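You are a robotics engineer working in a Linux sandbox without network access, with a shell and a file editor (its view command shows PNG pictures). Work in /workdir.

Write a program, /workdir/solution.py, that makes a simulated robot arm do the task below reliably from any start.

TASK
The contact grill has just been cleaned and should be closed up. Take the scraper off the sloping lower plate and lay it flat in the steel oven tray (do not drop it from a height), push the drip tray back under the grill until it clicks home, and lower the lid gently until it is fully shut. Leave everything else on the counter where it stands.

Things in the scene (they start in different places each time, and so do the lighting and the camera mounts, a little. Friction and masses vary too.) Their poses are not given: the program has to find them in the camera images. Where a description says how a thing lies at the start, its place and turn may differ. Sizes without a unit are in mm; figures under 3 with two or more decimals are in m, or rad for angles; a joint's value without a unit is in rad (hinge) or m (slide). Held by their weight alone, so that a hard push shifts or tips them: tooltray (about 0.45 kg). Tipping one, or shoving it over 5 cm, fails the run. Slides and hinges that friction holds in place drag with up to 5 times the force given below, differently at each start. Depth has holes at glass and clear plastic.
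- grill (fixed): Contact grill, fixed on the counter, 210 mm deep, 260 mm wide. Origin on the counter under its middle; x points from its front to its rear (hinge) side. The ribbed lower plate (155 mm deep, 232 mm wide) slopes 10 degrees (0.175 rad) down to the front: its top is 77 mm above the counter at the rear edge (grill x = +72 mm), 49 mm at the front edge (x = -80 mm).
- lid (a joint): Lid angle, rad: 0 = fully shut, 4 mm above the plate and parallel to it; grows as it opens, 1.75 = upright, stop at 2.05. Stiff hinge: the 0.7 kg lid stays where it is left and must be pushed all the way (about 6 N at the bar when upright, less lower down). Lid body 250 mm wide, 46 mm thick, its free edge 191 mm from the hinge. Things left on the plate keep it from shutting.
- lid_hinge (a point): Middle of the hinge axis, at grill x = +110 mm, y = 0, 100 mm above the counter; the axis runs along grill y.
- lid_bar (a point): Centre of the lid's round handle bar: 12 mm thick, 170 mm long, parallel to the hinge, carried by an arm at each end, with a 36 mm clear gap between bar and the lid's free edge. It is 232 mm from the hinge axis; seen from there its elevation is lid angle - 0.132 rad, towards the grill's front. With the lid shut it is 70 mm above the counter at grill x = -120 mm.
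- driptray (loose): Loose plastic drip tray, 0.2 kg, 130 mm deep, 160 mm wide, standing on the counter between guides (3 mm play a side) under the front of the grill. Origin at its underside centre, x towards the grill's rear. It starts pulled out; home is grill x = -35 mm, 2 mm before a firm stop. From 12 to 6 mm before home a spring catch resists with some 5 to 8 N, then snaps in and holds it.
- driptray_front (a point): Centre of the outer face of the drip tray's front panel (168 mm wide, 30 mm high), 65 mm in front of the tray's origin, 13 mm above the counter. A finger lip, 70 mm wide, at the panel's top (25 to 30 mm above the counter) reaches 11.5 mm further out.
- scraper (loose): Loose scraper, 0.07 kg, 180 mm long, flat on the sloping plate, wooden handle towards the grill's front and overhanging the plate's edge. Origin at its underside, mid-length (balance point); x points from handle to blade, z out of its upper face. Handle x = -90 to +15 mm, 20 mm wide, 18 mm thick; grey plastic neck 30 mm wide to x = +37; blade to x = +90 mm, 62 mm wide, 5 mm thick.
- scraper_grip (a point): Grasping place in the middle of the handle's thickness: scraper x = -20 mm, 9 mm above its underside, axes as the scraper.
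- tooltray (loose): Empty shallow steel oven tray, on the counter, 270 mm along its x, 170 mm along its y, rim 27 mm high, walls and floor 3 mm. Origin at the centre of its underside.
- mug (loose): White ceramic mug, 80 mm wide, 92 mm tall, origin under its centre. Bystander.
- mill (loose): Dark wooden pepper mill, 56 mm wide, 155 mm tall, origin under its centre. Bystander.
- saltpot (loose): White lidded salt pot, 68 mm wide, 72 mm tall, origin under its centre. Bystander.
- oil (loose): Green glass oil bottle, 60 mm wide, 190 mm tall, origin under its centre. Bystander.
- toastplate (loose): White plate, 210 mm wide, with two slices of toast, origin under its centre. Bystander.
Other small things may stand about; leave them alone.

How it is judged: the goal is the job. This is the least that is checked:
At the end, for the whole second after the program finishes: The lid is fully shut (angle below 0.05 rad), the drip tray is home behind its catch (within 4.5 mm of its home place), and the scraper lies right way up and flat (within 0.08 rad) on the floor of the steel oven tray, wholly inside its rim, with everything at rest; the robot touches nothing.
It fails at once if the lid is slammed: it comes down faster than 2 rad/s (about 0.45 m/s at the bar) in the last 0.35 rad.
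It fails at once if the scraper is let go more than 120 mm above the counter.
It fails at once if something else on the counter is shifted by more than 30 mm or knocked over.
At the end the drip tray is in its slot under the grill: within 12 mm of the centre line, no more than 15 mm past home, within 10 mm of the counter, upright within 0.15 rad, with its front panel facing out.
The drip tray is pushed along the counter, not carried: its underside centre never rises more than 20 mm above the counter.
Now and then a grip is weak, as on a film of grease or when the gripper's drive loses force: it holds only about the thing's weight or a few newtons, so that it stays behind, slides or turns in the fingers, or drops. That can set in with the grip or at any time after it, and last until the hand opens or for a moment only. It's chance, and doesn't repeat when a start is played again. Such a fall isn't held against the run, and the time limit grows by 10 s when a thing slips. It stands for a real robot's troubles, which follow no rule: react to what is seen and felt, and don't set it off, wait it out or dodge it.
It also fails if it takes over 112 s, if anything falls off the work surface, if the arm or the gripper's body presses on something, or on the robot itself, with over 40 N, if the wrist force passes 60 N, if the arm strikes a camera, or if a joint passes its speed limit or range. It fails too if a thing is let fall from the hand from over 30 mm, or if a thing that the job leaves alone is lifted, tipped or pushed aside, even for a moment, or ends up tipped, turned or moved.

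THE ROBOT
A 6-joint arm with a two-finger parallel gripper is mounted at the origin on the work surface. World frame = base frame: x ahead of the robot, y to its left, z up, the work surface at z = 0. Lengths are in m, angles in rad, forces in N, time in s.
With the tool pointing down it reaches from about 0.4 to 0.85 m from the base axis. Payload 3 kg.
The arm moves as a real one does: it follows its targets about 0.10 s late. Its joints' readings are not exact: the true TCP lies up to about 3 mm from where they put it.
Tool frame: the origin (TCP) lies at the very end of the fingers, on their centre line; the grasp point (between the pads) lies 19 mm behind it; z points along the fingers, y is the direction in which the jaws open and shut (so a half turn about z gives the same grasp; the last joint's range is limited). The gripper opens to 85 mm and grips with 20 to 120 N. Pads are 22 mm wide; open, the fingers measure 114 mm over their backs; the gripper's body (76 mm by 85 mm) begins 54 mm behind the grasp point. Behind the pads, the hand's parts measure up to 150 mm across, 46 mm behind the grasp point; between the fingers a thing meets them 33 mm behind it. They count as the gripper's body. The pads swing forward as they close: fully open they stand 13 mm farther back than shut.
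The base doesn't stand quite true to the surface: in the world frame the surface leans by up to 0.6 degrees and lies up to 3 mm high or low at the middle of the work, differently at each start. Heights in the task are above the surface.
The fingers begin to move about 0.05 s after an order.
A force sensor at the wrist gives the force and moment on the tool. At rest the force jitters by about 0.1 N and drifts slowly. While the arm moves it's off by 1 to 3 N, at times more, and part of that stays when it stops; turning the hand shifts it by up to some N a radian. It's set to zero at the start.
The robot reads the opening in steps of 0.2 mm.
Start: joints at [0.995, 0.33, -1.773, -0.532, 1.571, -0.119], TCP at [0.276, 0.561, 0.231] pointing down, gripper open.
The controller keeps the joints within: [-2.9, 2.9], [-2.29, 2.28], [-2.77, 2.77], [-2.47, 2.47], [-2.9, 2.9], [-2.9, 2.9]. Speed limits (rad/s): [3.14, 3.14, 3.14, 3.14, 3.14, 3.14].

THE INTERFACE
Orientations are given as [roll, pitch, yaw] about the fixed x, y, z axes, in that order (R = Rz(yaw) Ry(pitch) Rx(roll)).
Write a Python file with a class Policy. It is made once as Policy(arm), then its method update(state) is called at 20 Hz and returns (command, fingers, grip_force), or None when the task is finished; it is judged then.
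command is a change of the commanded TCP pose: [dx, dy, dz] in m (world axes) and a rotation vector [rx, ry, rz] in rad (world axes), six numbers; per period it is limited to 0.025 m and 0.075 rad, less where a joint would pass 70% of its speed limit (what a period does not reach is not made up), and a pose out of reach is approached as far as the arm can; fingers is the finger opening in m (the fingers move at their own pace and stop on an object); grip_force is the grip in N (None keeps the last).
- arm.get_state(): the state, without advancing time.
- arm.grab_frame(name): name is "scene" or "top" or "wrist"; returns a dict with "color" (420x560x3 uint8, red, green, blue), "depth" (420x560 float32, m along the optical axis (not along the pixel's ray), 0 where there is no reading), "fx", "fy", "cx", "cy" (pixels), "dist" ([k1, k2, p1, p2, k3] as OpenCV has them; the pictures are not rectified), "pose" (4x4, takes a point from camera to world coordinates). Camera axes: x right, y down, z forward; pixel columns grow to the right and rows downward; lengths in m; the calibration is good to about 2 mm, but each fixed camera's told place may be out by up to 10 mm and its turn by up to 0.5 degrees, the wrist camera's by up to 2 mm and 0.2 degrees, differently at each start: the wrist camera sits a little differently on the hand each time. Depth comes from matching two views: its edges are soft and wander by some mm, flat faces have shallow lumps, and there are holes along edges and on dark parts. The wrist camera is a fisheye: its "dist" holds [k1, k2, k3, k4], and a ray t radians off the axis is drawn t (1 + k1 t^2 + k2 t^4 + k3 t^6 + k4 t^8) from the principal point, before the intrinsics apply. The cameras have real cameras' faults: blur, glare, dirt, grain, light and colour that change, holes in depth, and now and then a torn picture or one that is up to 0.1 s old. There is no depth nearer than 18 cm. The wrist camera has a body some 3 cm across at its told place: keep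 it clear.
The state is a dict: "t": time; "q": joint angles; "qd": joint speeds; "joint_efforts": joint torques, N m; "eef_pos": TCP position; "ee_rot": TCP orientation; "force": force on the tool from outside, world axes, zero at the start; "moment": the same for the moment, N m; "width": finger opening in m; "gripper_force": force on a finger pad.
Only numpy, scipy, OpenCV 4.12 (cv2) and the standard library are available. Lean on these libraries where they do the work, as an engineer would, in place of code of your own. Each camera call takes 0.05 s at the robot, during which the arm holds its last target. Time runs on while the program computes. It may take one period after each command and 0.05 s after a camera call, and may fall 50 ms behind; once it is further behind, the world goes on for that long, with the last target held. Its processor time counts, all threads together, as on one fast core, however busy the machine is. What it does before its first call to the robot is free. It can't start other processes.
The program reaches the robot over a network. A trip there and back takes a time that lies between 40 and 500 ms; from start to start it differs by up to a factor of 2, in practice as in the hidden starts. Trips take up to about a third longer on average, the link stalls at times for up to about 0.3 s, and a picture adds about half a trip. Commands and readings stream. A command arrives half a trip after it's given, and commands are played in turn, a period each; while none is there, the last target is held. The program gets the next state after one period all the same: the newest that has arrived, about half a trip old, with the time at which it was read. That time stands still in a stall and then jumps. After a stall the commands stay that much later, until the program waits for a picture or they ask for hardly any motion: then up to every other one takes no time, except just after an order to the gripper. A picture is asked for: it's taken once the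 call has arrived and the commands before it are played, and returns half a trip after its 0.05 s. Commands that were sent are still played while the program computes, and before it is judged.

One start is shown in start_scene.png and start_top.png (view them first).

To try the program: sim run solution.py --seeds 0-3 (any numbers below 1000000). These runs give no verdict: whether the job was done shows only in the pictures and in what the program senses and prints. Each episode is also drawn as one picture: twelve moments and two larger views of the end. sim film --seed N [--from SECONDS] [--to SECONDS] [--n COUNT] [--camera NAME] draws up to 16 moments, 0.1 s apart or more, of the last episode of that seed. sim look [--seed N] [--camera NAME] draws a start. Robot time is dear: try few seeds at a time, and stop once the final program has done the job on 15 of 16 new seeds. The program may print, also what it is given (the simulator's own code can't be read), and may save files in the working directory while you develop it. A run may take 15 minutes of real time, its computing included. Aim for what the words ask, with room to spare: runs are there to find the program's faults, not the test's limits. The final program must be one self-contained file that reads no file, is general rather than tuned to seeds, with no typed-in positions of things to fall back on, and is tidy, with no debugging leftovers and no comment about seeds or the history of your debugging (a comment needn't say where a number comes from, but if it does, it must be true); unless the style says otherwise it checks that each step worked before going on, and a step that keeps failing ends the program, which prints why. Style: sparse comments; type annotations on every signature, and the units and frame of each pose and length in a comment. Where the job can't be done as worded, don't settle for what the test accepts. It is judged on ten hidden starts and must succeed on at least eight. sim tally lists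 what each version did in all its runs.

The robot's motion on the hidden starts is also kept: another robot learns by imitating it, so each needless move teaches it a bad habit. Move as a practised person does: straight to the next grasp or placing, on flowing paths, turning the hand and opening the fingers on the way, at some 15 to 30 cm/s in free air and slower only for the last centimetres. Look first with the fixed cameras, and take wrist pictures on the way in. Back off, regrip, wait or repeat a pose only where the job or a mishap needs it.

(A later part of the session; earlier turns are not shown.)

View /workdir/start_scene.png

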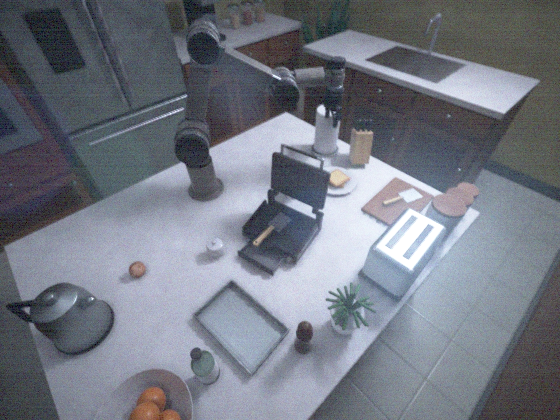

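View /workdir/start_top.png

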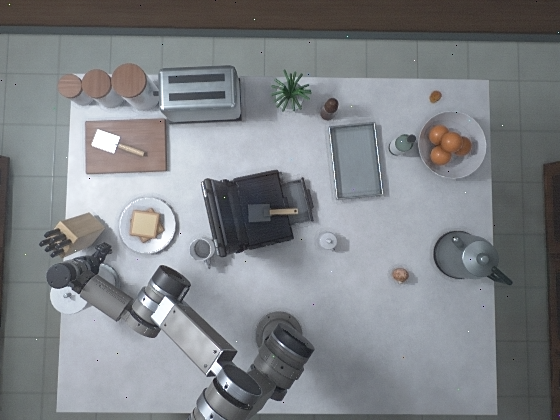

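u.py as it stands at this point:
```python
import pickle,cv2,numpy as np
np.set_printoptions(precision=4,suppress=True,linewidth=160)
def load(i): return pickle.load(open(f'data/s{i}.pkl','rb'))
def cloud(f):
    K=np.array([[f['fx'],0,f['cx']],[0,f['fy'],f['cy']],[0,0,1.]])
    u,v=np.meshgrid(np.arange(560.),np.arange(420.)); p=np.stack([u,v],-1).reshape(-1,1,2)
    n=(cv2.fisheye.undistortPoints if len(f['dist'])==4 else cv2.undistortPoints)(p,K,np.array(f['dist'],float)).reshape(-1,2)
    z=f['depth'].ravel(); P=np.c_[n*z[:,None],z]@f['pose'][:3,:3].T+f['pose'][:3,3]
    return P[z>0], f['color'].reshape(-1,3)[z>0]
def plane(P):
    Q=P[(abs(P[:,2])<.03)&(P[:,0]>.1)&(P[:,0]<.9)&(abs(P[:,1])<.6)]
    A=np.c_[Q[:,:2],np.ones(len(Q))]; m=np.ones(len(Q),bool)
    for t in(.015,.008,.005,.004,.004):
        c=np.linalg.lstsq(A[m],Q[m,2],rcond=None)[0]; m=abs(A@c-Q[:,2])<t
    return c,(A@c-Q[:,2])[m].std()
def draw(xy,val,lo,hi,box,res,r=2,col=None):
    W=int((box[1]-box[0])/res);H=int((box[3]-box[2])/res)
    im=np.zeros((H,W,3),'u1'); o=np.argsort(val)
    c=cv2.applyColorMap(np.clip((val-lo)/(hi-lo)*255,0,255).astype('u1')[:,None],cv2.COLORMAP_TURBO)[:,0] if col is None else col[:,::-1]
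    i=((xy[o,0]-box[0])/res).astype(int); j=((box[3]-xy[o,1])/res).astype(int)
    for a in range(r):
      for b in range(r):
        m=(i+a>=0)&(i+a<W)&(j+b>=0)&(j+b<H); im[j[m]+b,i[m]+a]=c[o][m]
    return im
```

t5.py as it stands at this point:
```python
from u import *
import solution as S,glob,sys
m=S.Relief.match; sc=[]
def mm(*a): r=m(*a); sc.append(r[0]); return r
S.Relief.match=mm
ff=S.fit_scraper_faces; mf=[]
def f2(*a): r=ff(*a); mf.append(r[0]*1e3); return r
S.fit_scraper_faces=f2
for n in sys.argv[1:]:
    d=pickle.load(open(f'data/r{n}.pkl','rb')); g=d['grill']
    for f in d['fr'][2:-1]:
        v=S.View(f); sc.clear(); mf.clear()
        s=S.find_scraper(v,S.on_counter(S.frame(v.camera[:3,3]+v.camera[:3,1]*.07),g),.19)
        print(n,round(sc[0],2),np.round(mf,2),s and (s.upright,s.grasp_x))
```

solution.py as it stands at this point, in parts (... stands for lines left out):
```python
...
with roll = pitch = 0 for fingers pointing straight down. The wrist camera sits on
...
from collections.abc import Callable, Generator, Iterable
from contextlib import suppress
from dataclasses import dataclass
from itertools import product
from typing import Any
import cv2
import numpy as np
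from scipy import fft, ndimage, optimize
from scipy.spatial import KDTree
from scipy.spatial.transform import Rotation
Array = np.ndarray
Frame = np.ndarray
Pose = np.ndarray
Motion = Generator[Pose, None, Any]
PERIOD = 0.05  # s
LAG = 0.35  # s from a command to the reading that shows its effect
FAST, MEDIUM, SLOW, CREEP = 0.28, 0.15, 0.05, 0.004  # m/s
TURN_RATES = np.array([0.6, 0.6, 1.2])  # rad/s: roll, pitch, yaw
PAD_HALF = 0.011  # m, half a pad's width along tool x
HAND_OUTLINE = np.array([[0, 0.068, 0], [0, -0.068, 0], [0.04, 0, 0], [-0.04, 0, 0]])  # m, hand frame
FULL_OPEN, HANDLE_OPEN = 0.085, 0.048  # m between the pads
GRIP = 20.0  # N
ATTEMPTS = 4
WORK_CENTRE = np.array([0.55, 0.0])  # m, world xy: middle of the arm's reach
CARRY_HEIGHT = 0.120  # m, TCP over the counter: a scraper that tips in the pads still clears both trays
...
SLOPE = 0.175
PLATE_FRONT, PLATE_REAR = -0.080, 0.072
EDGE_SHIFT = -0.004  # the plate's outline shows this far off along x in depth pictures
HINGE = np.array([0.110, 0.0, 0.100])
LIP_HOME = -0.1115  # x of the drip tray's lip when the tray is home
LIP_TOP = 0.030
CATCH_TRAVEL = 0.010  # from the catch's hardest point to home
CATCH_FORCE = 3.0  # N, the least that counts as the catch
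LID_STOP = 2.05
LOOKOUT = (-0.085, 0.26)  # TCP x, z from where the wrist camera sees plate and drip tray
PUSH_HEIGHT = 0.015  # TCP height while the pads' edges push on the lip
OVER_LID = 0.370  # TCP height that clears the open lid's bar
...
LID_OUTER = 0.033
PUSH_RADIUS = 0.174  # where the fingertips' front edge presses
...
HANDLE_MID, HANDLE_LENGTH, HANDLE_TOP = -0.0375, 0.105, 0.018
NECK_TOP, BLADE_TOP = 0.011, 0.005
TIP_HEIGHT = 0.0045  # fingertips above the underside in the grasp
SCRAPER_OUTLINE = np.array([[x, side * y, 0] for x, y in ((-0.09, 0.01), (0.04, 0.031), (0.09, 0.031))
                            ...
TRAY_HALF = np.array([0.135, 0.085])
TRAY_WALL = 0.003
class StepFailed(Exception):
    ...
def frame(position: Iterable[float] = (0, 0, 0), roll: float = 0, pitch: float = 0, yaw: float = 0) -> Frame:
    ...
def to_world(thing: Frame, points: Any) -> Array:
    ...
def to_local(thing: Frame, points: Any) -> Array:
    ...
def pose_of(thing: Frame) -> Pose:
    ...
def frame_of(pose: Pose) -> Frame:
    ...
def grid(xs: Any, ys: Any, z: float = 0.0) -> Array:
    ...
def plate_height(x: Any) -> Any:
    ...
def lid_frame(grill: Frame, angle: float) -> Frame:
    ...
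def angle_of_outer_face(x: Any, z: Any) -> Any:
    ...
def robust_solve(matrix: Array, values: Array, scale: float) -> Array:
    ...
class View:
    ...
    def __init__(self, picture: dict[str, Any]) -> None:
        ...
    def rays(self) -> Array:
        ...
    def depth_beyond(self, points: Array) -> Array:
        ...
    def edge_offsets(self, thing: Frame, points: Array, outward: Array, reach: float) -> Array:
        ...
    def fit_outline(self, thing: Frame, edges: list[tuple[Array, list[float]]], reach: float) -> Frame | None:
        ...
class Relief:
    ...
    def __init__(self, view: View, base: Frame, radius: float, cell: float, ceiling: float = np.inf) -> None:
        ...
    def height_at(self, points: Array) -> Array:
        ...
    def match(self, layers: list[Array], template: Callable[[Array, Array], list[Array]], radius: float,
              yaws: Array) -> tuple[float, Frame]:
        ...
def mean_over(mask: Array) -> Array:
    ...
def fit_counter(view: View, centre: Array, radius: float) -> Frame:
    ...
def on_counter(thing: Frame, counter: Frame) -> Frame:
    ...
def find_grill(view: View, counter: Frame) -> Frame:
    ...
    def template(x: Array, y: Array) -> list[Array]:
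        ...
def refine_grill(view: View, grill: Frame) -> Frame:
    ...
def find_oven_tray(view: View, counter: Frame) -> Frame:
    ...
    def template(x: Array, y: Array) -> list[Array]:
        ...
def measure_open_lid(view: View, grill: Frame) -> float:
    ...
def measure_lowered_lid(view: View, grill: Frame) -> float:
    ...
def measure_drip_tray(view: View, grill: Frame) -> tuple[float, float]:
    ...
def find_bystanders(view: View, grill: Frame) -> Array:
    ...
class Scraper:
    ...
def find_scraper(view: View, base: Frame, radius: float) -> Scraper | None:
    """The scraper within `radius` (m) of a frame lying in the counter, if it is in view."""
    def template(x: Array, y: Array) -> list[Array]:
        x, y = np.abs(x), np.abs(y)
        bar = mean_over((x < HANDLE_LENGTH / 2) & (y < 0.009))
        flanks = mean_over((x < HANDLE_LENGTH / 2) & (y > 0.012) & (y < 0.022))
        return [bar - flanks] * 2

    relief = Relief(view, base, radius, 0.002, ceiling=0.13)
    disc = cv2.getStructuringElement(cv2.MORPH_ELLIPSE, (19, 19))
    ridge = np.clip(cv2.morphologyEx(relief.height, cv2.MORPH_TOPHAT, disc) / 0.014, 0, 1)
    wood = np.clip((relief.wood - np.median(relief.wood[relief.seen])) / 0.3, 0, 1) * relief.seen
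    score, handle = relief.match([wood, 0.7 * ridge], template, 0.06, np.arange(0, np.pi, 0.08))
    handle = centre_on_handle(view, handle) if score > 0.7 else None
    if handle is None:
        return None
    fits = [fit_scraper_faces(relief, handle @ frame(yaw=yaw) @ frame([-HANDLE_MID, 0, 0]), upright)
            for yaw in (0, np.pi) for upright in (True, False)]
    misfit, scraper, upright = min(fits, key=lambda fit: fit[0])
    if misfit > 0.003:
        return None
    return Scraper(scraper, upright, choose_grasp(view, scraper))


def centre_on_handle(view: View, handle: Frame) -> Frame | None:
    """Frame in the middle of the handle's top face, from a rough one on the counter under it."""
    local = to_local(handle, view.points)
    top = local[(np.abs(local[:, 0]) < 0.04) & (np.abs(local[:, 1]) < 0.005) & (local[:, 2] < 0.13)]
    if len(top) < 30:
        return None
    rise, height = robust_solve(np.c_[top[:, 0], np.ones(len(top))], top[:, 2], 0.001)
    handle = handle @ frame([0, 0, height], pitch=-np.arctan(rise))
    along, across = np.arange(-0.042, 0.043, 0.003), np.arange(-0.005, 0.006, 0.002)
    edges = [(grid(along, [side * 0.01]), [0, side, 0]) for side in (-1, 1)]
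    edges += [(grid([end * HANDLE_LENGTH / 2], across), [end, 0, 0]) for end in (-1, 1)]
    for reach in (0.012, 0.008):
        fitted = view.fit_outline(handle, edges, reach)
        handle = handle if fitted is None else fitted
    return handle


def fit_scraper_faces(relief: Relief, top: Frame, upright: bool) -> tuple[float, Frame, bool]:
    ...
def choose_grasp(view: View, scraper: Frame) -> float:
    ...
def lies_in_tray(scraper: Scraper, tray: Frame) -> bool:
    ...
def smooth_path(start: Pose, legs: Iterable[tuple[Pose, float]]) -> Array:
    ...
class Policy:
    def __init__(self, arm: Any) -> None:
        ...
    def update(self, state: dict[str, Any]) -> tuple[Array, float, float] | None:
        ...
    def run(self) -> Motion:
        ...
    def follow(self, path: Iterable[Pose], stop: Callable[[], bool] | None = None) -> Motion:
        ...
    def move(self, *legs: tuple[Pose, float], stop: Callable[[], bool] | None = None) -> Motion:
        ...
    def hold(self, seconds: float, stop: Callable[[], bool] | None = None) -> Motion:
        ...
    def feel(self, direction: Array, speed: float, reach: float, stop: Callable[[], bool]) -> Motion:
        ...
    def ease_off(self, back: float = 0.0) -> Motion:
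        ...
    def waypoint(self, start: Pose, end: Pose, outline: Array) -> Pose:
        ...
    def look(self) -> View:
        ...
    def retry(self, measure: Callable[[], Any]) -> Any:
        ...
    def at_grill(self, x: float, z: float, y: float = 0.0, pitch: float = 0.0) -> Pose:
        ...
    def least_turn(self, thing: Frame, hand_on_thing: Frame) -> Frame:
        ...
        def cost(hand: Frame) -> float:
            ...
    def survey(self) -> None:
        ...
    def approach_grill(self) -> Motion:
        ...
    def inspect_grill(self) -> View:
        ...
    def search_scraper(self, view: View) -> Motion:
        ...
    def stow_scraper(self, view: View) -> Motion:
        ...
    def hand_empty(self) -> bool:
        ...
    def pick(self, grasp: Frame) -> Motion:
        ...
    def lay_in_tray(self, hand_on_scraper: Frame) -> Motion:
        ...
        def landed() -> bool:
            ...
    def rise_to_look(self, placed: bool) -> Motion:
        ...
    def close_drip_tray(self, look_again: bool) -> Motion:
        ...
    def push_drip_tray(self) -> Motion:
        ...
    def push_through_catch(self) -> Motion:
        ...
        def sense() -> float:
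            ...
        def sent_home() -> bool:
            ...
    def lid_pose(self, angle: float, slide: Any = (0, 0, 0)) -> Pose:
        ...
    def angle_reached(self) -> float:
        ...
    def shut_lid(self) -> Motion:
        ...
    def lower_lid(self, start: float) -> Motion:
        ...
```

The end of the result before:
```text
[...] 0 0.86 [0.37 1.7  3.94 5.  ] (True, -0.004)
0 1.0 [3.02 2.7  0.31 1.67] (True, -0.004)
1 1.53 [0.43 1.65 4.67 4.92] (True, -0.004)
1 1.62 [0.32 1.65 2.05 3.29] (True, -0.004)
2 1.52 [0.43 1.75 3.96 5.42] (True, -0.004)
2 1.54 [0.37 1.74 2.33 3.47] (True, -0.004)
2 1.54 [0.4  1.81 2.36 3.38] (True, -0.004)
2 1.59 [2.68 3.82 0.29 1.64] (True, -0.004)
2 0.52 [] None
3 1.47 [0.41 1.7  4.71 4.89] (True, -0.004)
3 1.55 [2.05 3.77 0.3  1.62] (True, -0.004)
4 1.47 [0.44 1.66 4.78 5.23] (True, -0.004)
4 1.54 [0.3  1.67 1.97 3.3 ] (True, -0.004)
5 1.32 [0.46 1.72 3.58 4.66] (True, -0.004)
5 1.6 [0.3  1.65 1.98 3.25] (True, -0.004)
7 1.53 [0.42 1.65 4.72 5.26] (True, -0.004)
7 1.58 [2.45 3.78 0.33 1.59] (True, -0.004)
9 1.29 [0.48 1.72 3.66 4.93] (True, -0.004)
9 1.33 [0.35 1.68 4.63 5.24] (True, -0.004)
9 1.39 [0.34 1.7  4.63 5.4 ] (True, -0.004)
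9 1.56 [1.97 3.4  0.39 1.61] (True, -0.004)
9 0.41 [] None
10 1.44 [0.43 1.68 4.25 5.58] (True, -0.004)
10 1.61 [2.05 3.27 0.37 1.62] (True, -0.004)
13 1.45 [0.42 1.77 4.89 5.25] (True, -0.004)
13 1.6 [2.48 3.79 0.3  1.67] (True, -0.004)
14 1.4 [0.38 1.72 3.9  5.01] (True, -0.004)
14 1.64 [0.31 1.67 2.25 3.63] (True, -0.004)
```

```bash
cd /workdir; python - <<'E'
from u import *
import solution as S
r=[]
for n,k in((0,2),(0,3),(9,2)):
    d=pickle.load(open(f'data/r{n}.pkl','rb')); f=d['fr'][k]; c=cv2.GaussianBlur(f['color'].astype('f4'),(0,0),1)
    w=np.log((c[...,0]+20)/(c[...,2]+20)); w-=np.median(w)
    r.append(np.vstack([f['color'][...,::-1],cv2.applyColorMap(np.clip((w+.1)/.6*255,0,255).astype('u1'),cv2.COLORMAP_TURBO)]))
cv2.imwrite('o.png',np.hstack(r))
E
```

View /workdir/o.png

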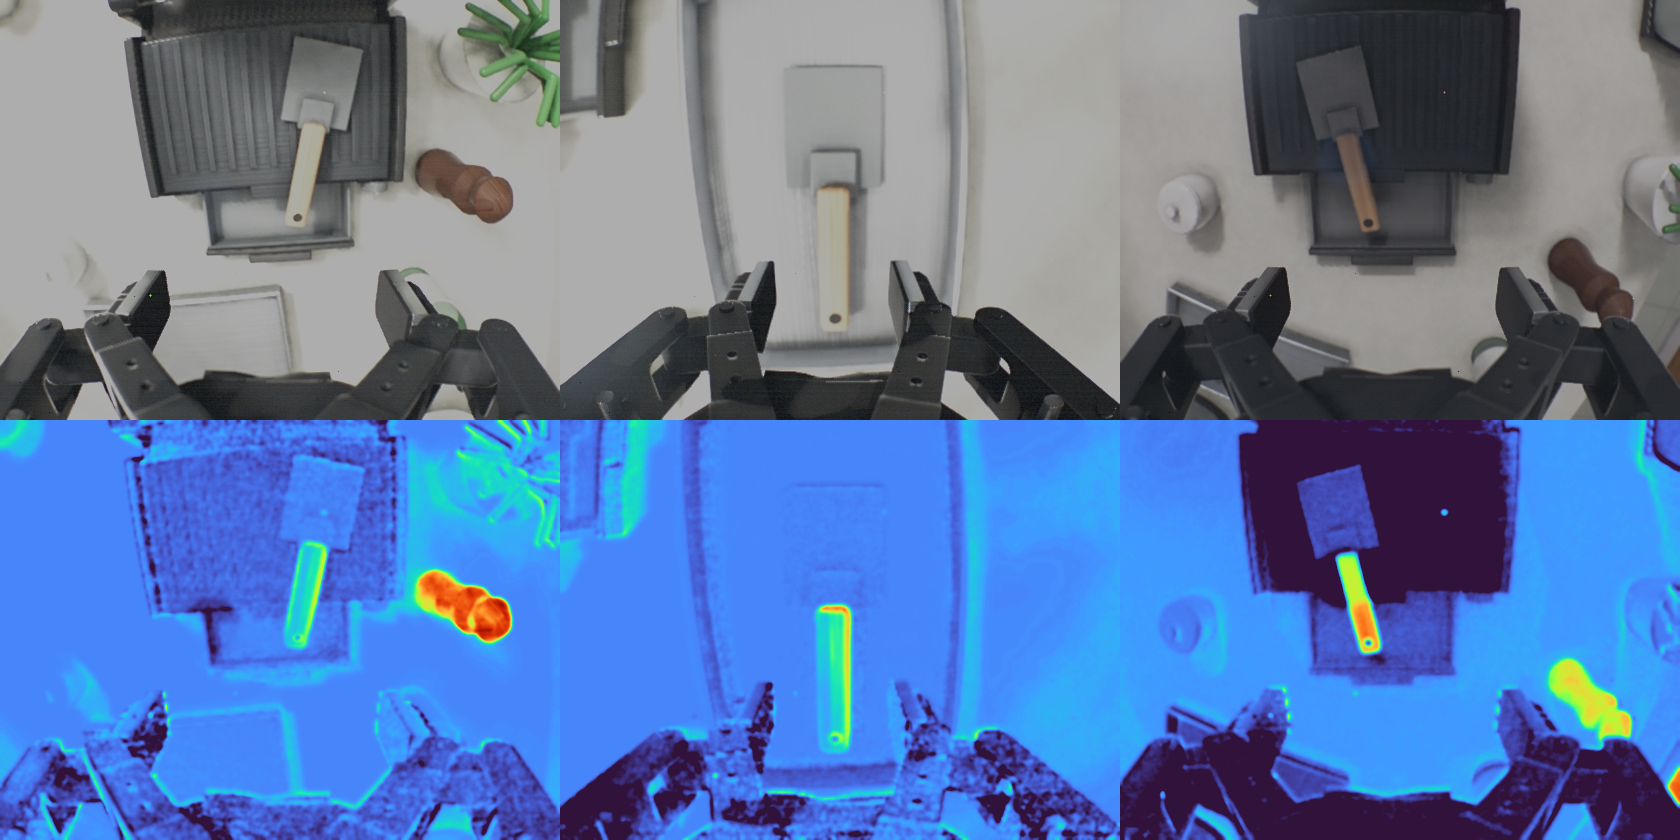

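```bash
cd /workdir; python - <<'E'
s=open('solution.py').read()
def rep(a,b):
    global s
    assert s.count(a)==1,(a,s.count(a)); s=s.replace(a,b)
def span(a,b,new):
    global s
    i=s.index(a); j=s.index(b,i) if b else len(s); s=s[:i]+new+s[j:]
span("    wood = np.clip((relief.wood","def centre_on_handle",'''    wood = np.clip((relief.wood - np.median(relief.wood[relief.seen])) / 0.2, 0, 1) * relief.seen
    untried = np.ones(ridge.shape, np.uint8)
    # Glare can bleach the wood, so the shape of handle, neck and blade has the last word.
    for _ in range(5):
        score, rough = relief.match([wood * untried, ridge * untried], template, 0.06, np.arange(0, np.pi, 0.08))
        if score < 0.35:
            break
        handle = centre_on_handle(view, rough)
        if handle is not None:
            fits = [fit_scraper_faces(relief, handle @ frame(yaw=yaw) @ frame([-HANDLE_MID, 0, 0]), upright)
                    for yaw in (0, np.pi) for upright in (True, False)]
            misfit, scraper, upright = min(fits, key=lambda fit: fit[0])
            if misfit < 0.0013:
                return Scraper(scraper, upright, choose_grasp(view, scraper))
        ends = to_local(base, to_world(rough, grid([-0.05, 0.05], [0])))[:, 1::-1] / relief.cell + relief.half
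        cv2.line(untried, *np.rint(ends).astype(int).tolist(), color=0, thickness=11)
    return None


''')
open('solution.py','w').write(s)
s=open('t5.py').read()
s=s.replace("        v=S.View(f);","      for grey in(0,1):\n        if grey: f=dict(f,color=f['color']*0+100)\n        v=S.View(f);").replace("round(sc[0],2),np.round(mf,2),s and (s.upright,s.grasp_x)","grey,np.round(sc,2),np.round(np.reshape(mf,(-1,4)).min(1),2),s and (s.upright,S.pose_of(s.frame)[[0,1,2,5]])")
open('t5.py','w').write(s)
E
OPENBLAS_NUM_THREADS=1 python t5.py 0 1 2 3 5 9 10 13 14
```

```text
0 0 [1.25] [0.37] (True, array([ 0.6549, -0.0575,  0.0609,  1.0962]))
0 1 [0.84] [0.37] (True, array([ 0.655 , -0.0574,  0.0609,  1.0977]))
0 0 [1.43] [0.31] (True, array([ 0.4064, -0.2804,  0.0054, -0.2214]))
0 1 [0.93] [0.32] (True, array([ 0.4063, -0.2805,  0.0054, -0.2268]))
1 0 [1.78] [0.44] (True, array([0.4486, 0.0533, 0.0552, 1.9565]))
1 1 [0.88] [0.44] (True, array([0.4486, 0.0533, 0.0552, 1.9565]))
1 0 [1.92] [0.32] (True, array([ 0.4107, -0.3386,  0.0039,  0.0782]))
1 1 [0.95] [0.32] (True, array([ 0.4107, -0.3386,  0.0039,  0.0782]))
2 0 [1.76] [0.43] (True, array([ 0.4929, -0.0584,  0.0532,  1.4659]))
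2 1 [0.87] [0.43] (True, array([ 0.4929, -0.0584,  0.0532,  1.4646]))
2 0 [1.8] [0.38] (True, array([ 0.4723, -0.2675,  0.0178,  0.7169]))
2 1 [0.89] [0.38] (True, array([ 0.4723, -0.2675,  0.0178,  0.7169]))
2 0 [1.8] [0.4] (True, array([ 0.4713, -0.267 ,  0.0179,  0.7267]))
2 1 [0.9] [0.4] (True, array([ 0.4714, -0.2671,  0.0179,  0.7249]))
2 0 [1.87] [0.29] (True, array([ 0.4448, -0.3249, -0.0009, -0.0737]))
2 1 [0.94] [0.29] (True, array([ 0.4448, -0.3249, -0.0009, -0.0737]))
2 0 [0.75 0.7  0.52 0.52 0.57] [2.84 3.88 5.49 3.72 3.02] None
2 1 [0.72 0.7  0.54 0.57 0.48] [1.95 3.88 3.69 3.02 4.15] None
3 0 [1.72] [0.41] (True, array([ 0.4908, -0.0818,  0.0535,  2.0452]))
3 1 [0.88] [0.41] (True, array([ 0.491 , -0.082 ,  0.0534,  2.0447]))
3 0 [1.87] [0.3] (True, array([ 0.5347, -0.3587,  0.0004, -0.22  ]))
3 1 [0.93] [0.3] (True, array([ 0.5347, -0.3588,  0.0004, -0.2204]))
5 0 [1.52] [0.46] (True, array([0.5086, 0.0488, 0.0547, 1.761 ]))
5 1 [0.77] [0.46] (True, array([0.5086, 0.0488, 0.0547, 1.7624]))
5 0 [1.92] [0.3] (True, array([ 0.4006, -0.24  , -0.0003,  0.0233]))
5 1 [0.95] [0.3] (True, array([ 0.4006, -0.24  , -0.0003,  0.0234]))
9 0 [1.65] [0.48] (True, array([ 0.5007, -0.0819,  0.055 ,  2.0593]))
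9 1 [0.79] [0.48] (True, array([ 0.5007, -0.0819,  0.055 ,  2.0593]))
9 0 [1.58] [0.36] (True, array([ 0.5548, -0.188 ,  0.0311,  0.5573]))
9 1 [0.74] [0.36] (True, array([ 0.5549, -0.1879,  0.0311,  0.5588]))
9 0 [1.64] [0.34] (True, array([ 0.5543, -0.1872,  0.0306,  0.5607]))
9 1 [0.73] [0.35] (True, array([ 0.5543, -0.1873,  0.0306,  0.5587]))
9 0 [1.88] [0.39] (True, array([ 0.4061, -0.4357,  0.006 , -0.069 ]))
9 1 [0.92] [0.4] (True, array([ 0.4062, -0.4357,  0.006 , -0.0684]))
9 0 [0.59 0.41 0.4 ] [3.72 4.09 1.19] (False, array([ 0.3534, -0.1836, -0.016 ,  1.6   ]))
9 1 [0.65 0.41 0.42 0.35 0.35] [3.72 4.09 4.98 3.25 3.85] None
10 0 [1.66] [0.43] (True, array([0.5139, 0.0261, 0.0564, 1.7284]))
10 1 [0.83 0.72 0.67 0.5  0.44] [1.3  2.85 2.05 3.62 4.52] None
10 0 [1.92] [0.37] (True, array([ 0.5974, -0.2437,  0.0017, -0.1188]))
10 1 [0.95] [0.37] (True, array([ 0.5974, -0.2437,  0.0017, -0.1188]))
13 0 [1.66] [0.42] (True, array([0.5772, 0.0981, 0.0544, 1.4379]))
13 1 [0.79] [0.42] (True, array([0.5772, 0.0984, 0.0544, 1.4394]))
13 0 [1.89] [0.3] (True, array([ 0.4967, -0.2262,  0.0032, -0.1302]))
13 1 [0.94] [0.3] (True, array([ 0.4967, -0.2262,  0.0032, -0.1302]))
14 0 [1.73] [0.38] (True, array([0.5887, 0.0589, 0.057 , 1.9244]))
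14 1 [0.86] [0.37] (True, array([0.5887, 0.059 , 0.057 , 1.9239]))
14 0 [1.94] [0.31] (True, array([ 0.456 , -0.4151,  0.0047, -0.0268]))
14 1 [0.96] [0.31] (True, array([ 0.456 , -0.4151,  0.0047, -0.0268]))
```

```bash
cd /workdir; sed -i 's/if score < 0.35:/if score < 0.55:/; s/if misfit < 0.0013:/if misfit < 0.0015 and to_local(base, scraper[:3, 3])[2] > -0.006:/' solution.py; sim run solution.py --seeds 100-107
```

```text
seed 100: ran (28.6 s, 0.09 s of it while the program computed)
  peaks (forces smoothed over 0.04 s; joint_speed as a share of its limit): {'wrist_N': 22.57, 'joint_speed': 0.32}
  printed:
    Done: scraper in the oven tray, drip tray home, lid shut.
seed 101: ran (29.0 s, 0.16 s of it while the program computed)
  peaks (forces smoothed over 0.04 s; joint_speed as a share of its limit): {'wrist_N': 27.5, 'joint_speed': 0.33}
  printed:
    Done: scraper in the oven tray, drip tray home, lid shut.
seed 102: ran (25.85 s, 0.11 s of it while the program computed)
  peaks (forces smoothed over 0.04 s; joint_speed as a share of its limit): {'wrist_N': 28.52, 'joint_speed': 0.39}
  printed:
    Done: scraper in the oven tray, drip tray home, lid shut.
seed 103: ran (27.62 s, 0.1 s of it while the program computed)
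  peaks (forces smoothed over 0.04 s; joint_speed as a share of its limit): {'wrist_N': 19.08, 'joint_speed': 0.27}
  printed:
    Done: scraper in the oven tray, drip tray home, lid shut.
seed 104: ran (27.98 s, 0.24 s of it while the program computed)
  peaks (forces smoothed over 0.04 s; joint_speed as a share of its limit): {'wrist_N': 27.51, 'joint_speed': 0.37}
  printed:
    Done: scraper in the oven tray, drip tray home, lid shut.
seed 105: ran (26.72 s, 0.25 s of it while the program computed)
  peaks (forces smoothed over 0.04 s; joint_speed as a share of its limit): {'wrist_N': 22.67, 'joint_speed': 0.34}
  printed:
    Done: scraper in the oven tray, drip tray home, lid shut.
seed 106: ran (28.37 s, 0.25 s of it while the program computed)
  peaks (forces smoothed over 0.04 s; joint_speed as a share of its limit): {'wrist_N': 24.82, 'joint_speed': 0.28}
  printed:
    Done: scraper in the oven tray, drip tray home, lid shut.
seed 107: ran (28.11 s, 0.19 s of it while the program computed)
  peaks (forces smoothed over 0.04 s; joint_speed as a share of its limit): {'wrist_N': 19.17, 'joint_speed': 0.32}
  printed:
    Done: scraper in the oven tray, drip tray home, lid shut.
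seed 100 drawn, picture: /workdir/pics/film_43_100.png
seed 101 drawn, picture: /workdir/pics/film_43_101.png
seed 102 drawn, picture: /workdir/pics/film_43_102.png
seed 103 drawn, picture: /workdir/pics/film_43_103.png
seed 104 drawn, picture: /workdir/pics/film_43_104.png
seed 105 drawn, picture: /workdir/pics/film_43_105.png
seed 106 drawn, picture: /workdir/pics/film_43_106.png
seed 107 drawn, picture: /workdir/pics/film_43_107.png
8 run
```

```bash
cd /workdir; python - <<'E'
import cv2,numpy as np
ims=[cv2.resize(cv2.imread(f'pics/film_43_{s}.png')[675:],None,fx=.75,fy=.75) for s in range(100,108)]
cv2.imwrite('o.png',np.vstack([np.hstack(ims[r*2:r*2+2]) for r in range(4)]))
E
sim film --seed 104 --from 11.5 --to 23.5 --n 16; sim tally | tail -n 4
```

View /workdir/o.png

```text
picture: /workdir/pics/part_1_104.png
version 9, dev.py: 1 runs, on seeds 9; peak wrist force 20 N, highest fall 3 mm, largest shift of a thing to be left alone 0 mm
version 10, dev.py: 1 runs, on seeds 3; peak wrist force 28 N, highest fall 0 mm, largest shift of a thing to be left alone 0 mm
version 11, dev.py: 1 runs, on seeds 5; peak wrist force 18 N, highest fall 0 mm, largest shift of a thing to be left alone 0 mm
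version 12, solution.py as it stands: 8 runs, on seeds 100-107; peak wrist force 28 N, highest fall 0 mm, largest shift of a thing to be left alone 0 mm
```

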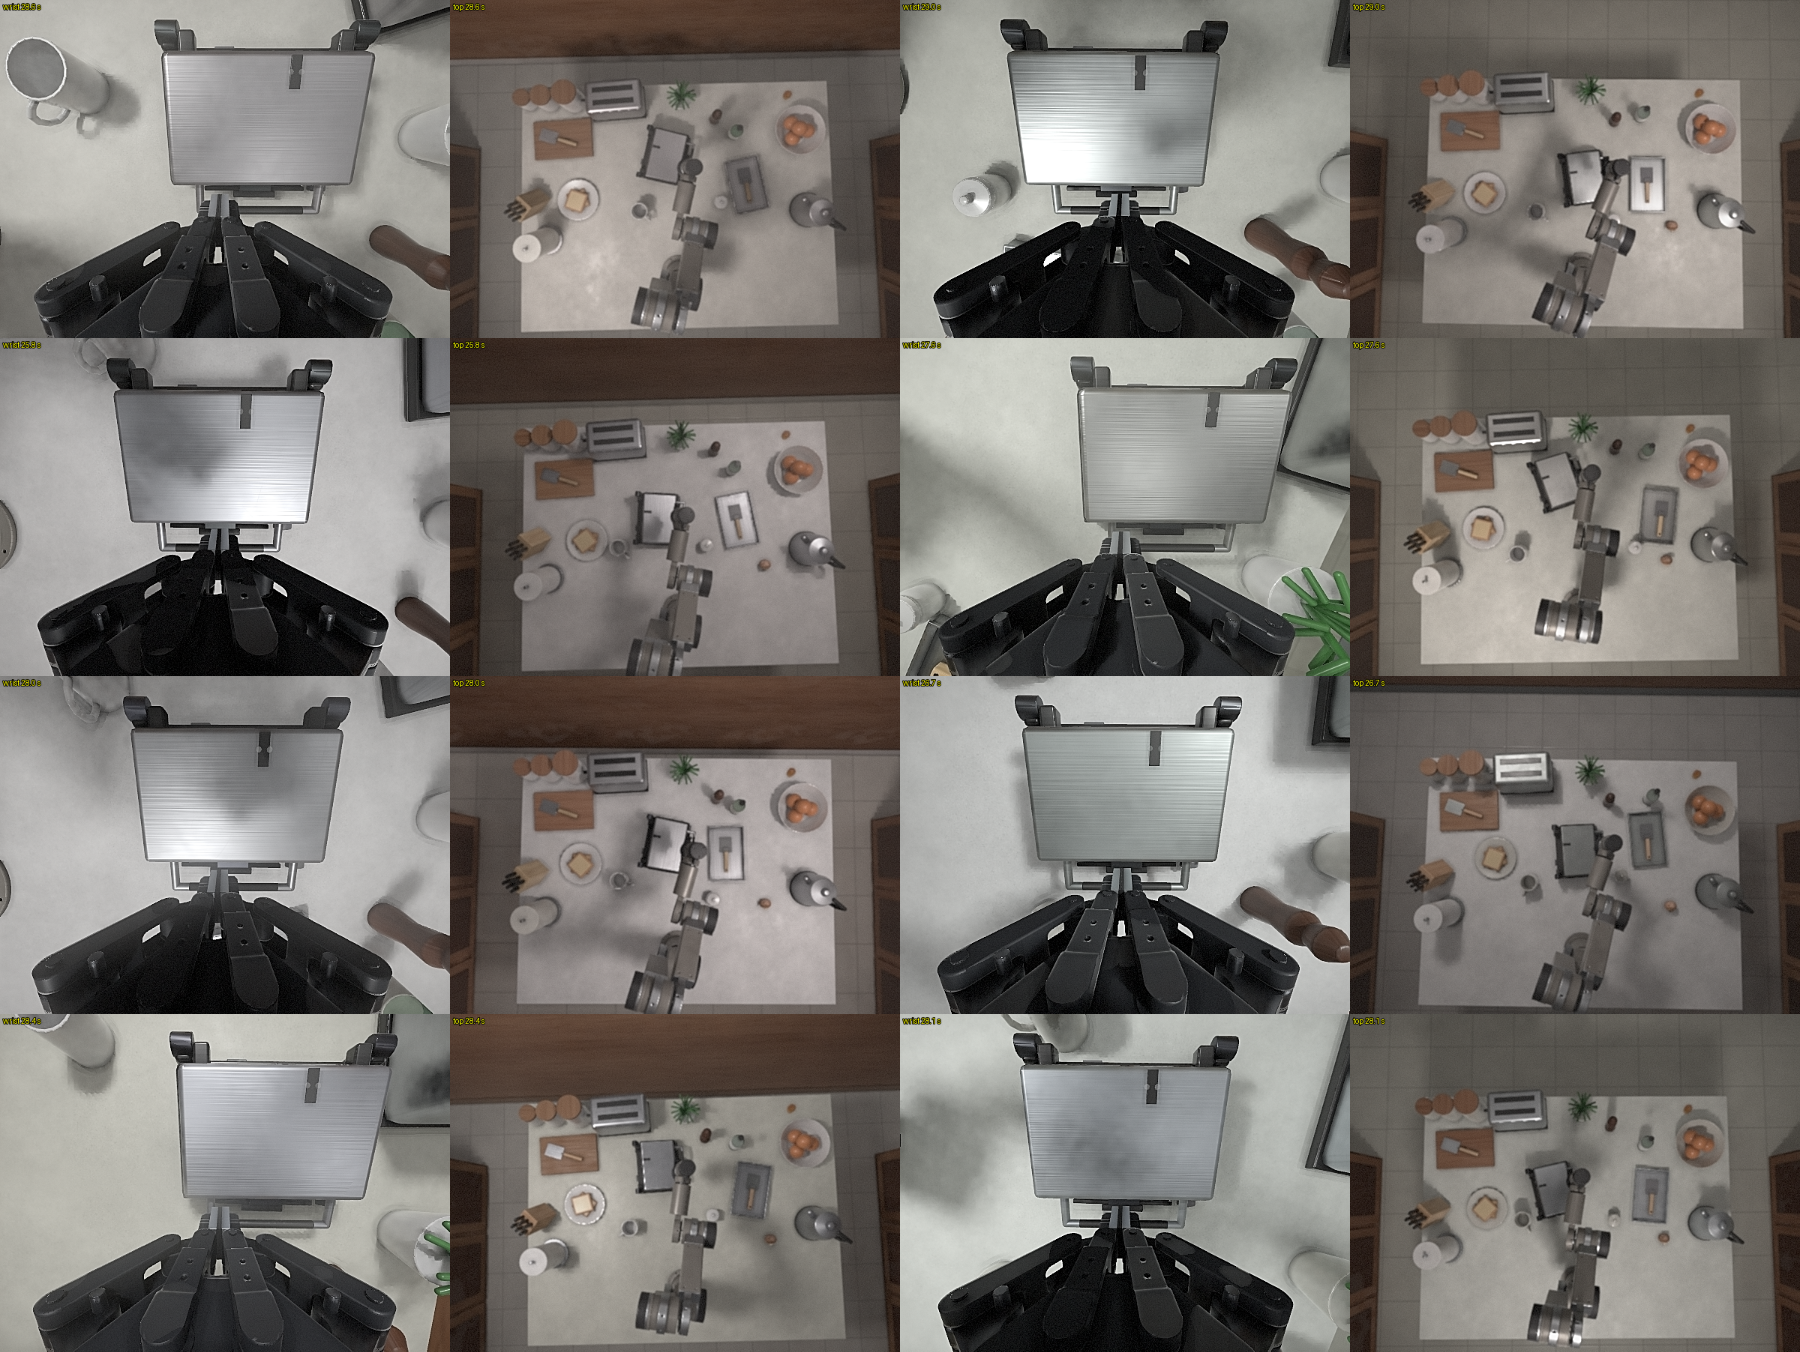

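```bash
cd /workdir; sim run solution.py --seeds 108-115 > log; grep -v "drawn\|printed" log; python - <<'E'
import cv2,numpy as np,re
ims=[cv2.resize(cv2.imread(p)[675:],None,fx=.75,fy=.75) for p in re.findall(r'picture: (\S+)',open('log').read())]
cv2.imwrite('o.png',np.vstack([np.hstack(ims[r*2:r*2+2]) for r in range(4)]))
E
sim tally
```

View /workdir/o.png

```text
seed 108: ran (26.59 s, 0.22 s of it while the program computed)
  peaks (forces smoothed over 0.04 s; joint_speed as a share of its limit): {'wrist_N': 25.18, 'joint_speed': 0.4}
    Done: scraper in the oven tray, drip tray home, lid shut.
seed 109: ran (28.27 s, 0.2 s of it while the program computed)
  peaks (forces smoothed over 0.04 s; joint_speed as a share of its limit): {'wrist_N': 19.38, 'joint_speed': 0.31}
    Done: scraper in the oven tray, drip tray home, lid shut.
seed 110: ran (28.24 s, 0.22 s of it while the program computed)
  peaks (forces smoothed over 0.04 s; joint_speed as a share of its limit): {'wrist_N': 21.68, 'joint_speed': 0.31}
    Done: scraper in the oven tray, drip tray home, lid shut.
seed 111: ran (28.65 s, 0.22 s of it while the program computed)
  peaks (forces smoothed over 0.04 s; joint_speed as a share of its limit): {'wrist_N': 18.33, 'joint_speed': 0.35}
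    Done: scraper in the oven tray, drip tray home, lid shut.
seed 112: ran (28.56 s, 0.17 s of it while the program computed)
  peaks (forces smoothed over 0.04 s; joint_speed as a share of its limit): {'wrist_N': 23.96, 'joint_speed': 0.37}
    Done: scraper in the oven tray, drip tray home, lid shut.
seed 113: ran (28.85 s, 0.22 s of it while the program computed)
  peaks (forces smoothed over 0.04 s; joint_speed as a share of its limit): {'wrist_N': 22.09, 'joint_speed': 0.32}
    Done: scraper in the oven tray, drip tray home, lid shut.
seed 114: ran (28.44 s, 0.19 s of it while the program computed)
  peaks (forces smoothed over 0.04 s; joint_speed as a share of its limit): {'wrist_N': 27.39, 'joint_speed': 0.28}
    Done: scraper in the oven tray, drip tray home, lid shut.
seed 115: ran (27.75 s, 0.21 s of it while the program computed)
  peaks (forces smoothed over 0.04 s; joint_speed as a share of its limit): {'wrist_N': 21.79, 'joint_speed': 0.34}
    Done: scraper in the oven tray, drip tray home, lid shut.
8 run
version 1, probe.py: 2 runs, on seeds 0-1; peak wrist force 0 N, highest fall 0 mm, largest shift of a thing to be left alone 0 mm
version 2, probe.py: 14 runs, on seeds 2-15; peak wrist force 0 N, highest fall 0 mm, largest shift of a thing to be left alone 0 mm
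version 3, ex.py: 2 runs, on seeds 2,9; peak wrist force 2 N, highest fall 0 mm, largest shift of a thing to be left alone 0 mm
version 4, dev.py: 2 runs, on seeds 2,9; peak wrist force 60 N, highest fall 0 mm, largest shift of a thing to be left alone 0 mm
version 5, dev.py: 3 runs, on seeds 0,2,10; peak wrist force 61 N, highest fall 0 mm, largest shift of a thing to be left alone 0 mm
version 6, dev.py: 4 runs, on seeds 0-1,13-14; peak wrist force 62 N, highest fall 0 mm, largest shift of a thing to be left alone 15 mm
version 7, dev.py: 4 runs, on seeds 1,4,7,13; peak wrist force 31 N, highest fall 0 mm, largest shift of a thing to be left alone 0 mm
version 8, dev.py: 1 runs, on seeds 2; peak wrist force 28 N, highest fall 1 mm, largest shift of a thing to be left alone 0 mm
version 9, dev.py: 1 runs, on seeds 9; peak wrist force 20 N, highest fall 3 mm, largest shift of a thing to be left alone 0 mm
version 10, dev.py: 1 runs, on seeds 3; peak wrist force 28 N, highest fall 0 mm, largest shift of a thing to be left alone 0 mm
version 11, dev.py: 1 runs, on seeds 5; peak wrist force 18 N, highest fall 0 mm, largest shift of a thing to be left alone 0 mm
version 12, solution.py as it stands: 16 runs, on seeds 100-115; peak wrist force 28 N, highest fall 0 mm, largest shift of a thing to be left alone 0 mm
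```

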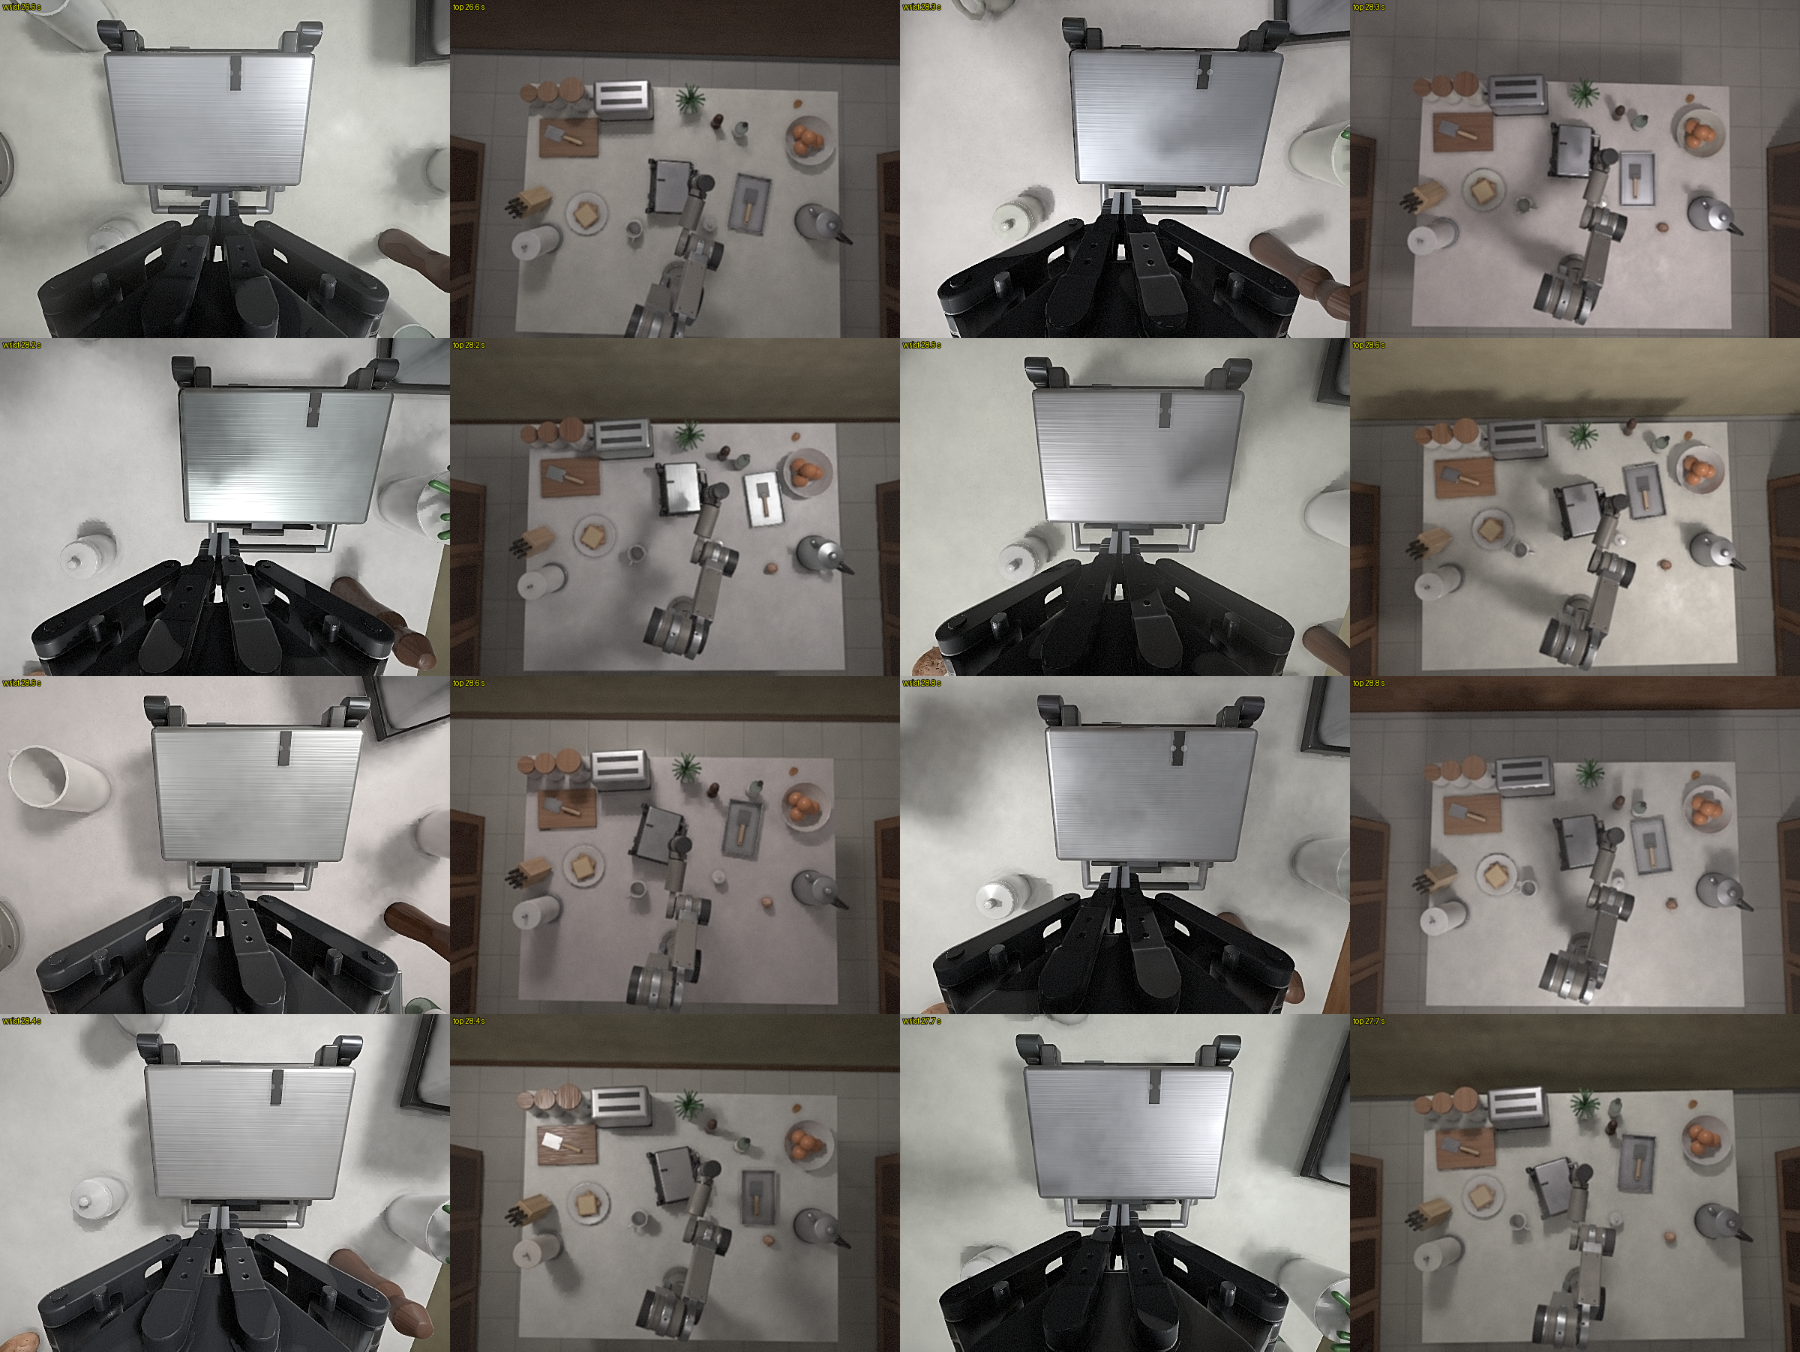

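```bash
cd /workdir; python - <<'E'
import ast,re
s=open('solution.py').read(); t=ast.parse(s)
for n in ast.walk(t):
    if isinstance(n,ast.FunctionDef):
        if n.returns is None or any(a.annotation is None for a in n.args.args if a.arg!='self'): print('unannotated',n.name)
        if len(re.findall(r'\b'+n.name+r'\b',s))<2: print('unused?',n.name)
print([c for c in set(re.findall(r'\b[A-Z][A-Z_]{3,}\b',s)) if len(re.findall(r'\b'+c+r'\b',s))<2], max(map(len,s.splitlines())), len(s.splitlines()))
E
grep -n "print(\|seed\|open(" solution.py
```

```text
unused? update
['MORPH_ELLIPSE', 'MORPH_GRADIENT', 'MORPH_TOPHAT'] 120 809
464:            print(f"Stopped: {reason}.")
478:        print("Done: scraper in the oven tray, drip tray home, lid shut.")
606:                print("The scraper is not flat in the oven tray yet; taking it again.")
697:            print("The drip tray has not clicked home; looking again.")
778:            print(f"The lid is still {angle:.2f} rad open; pushing it again.")
```

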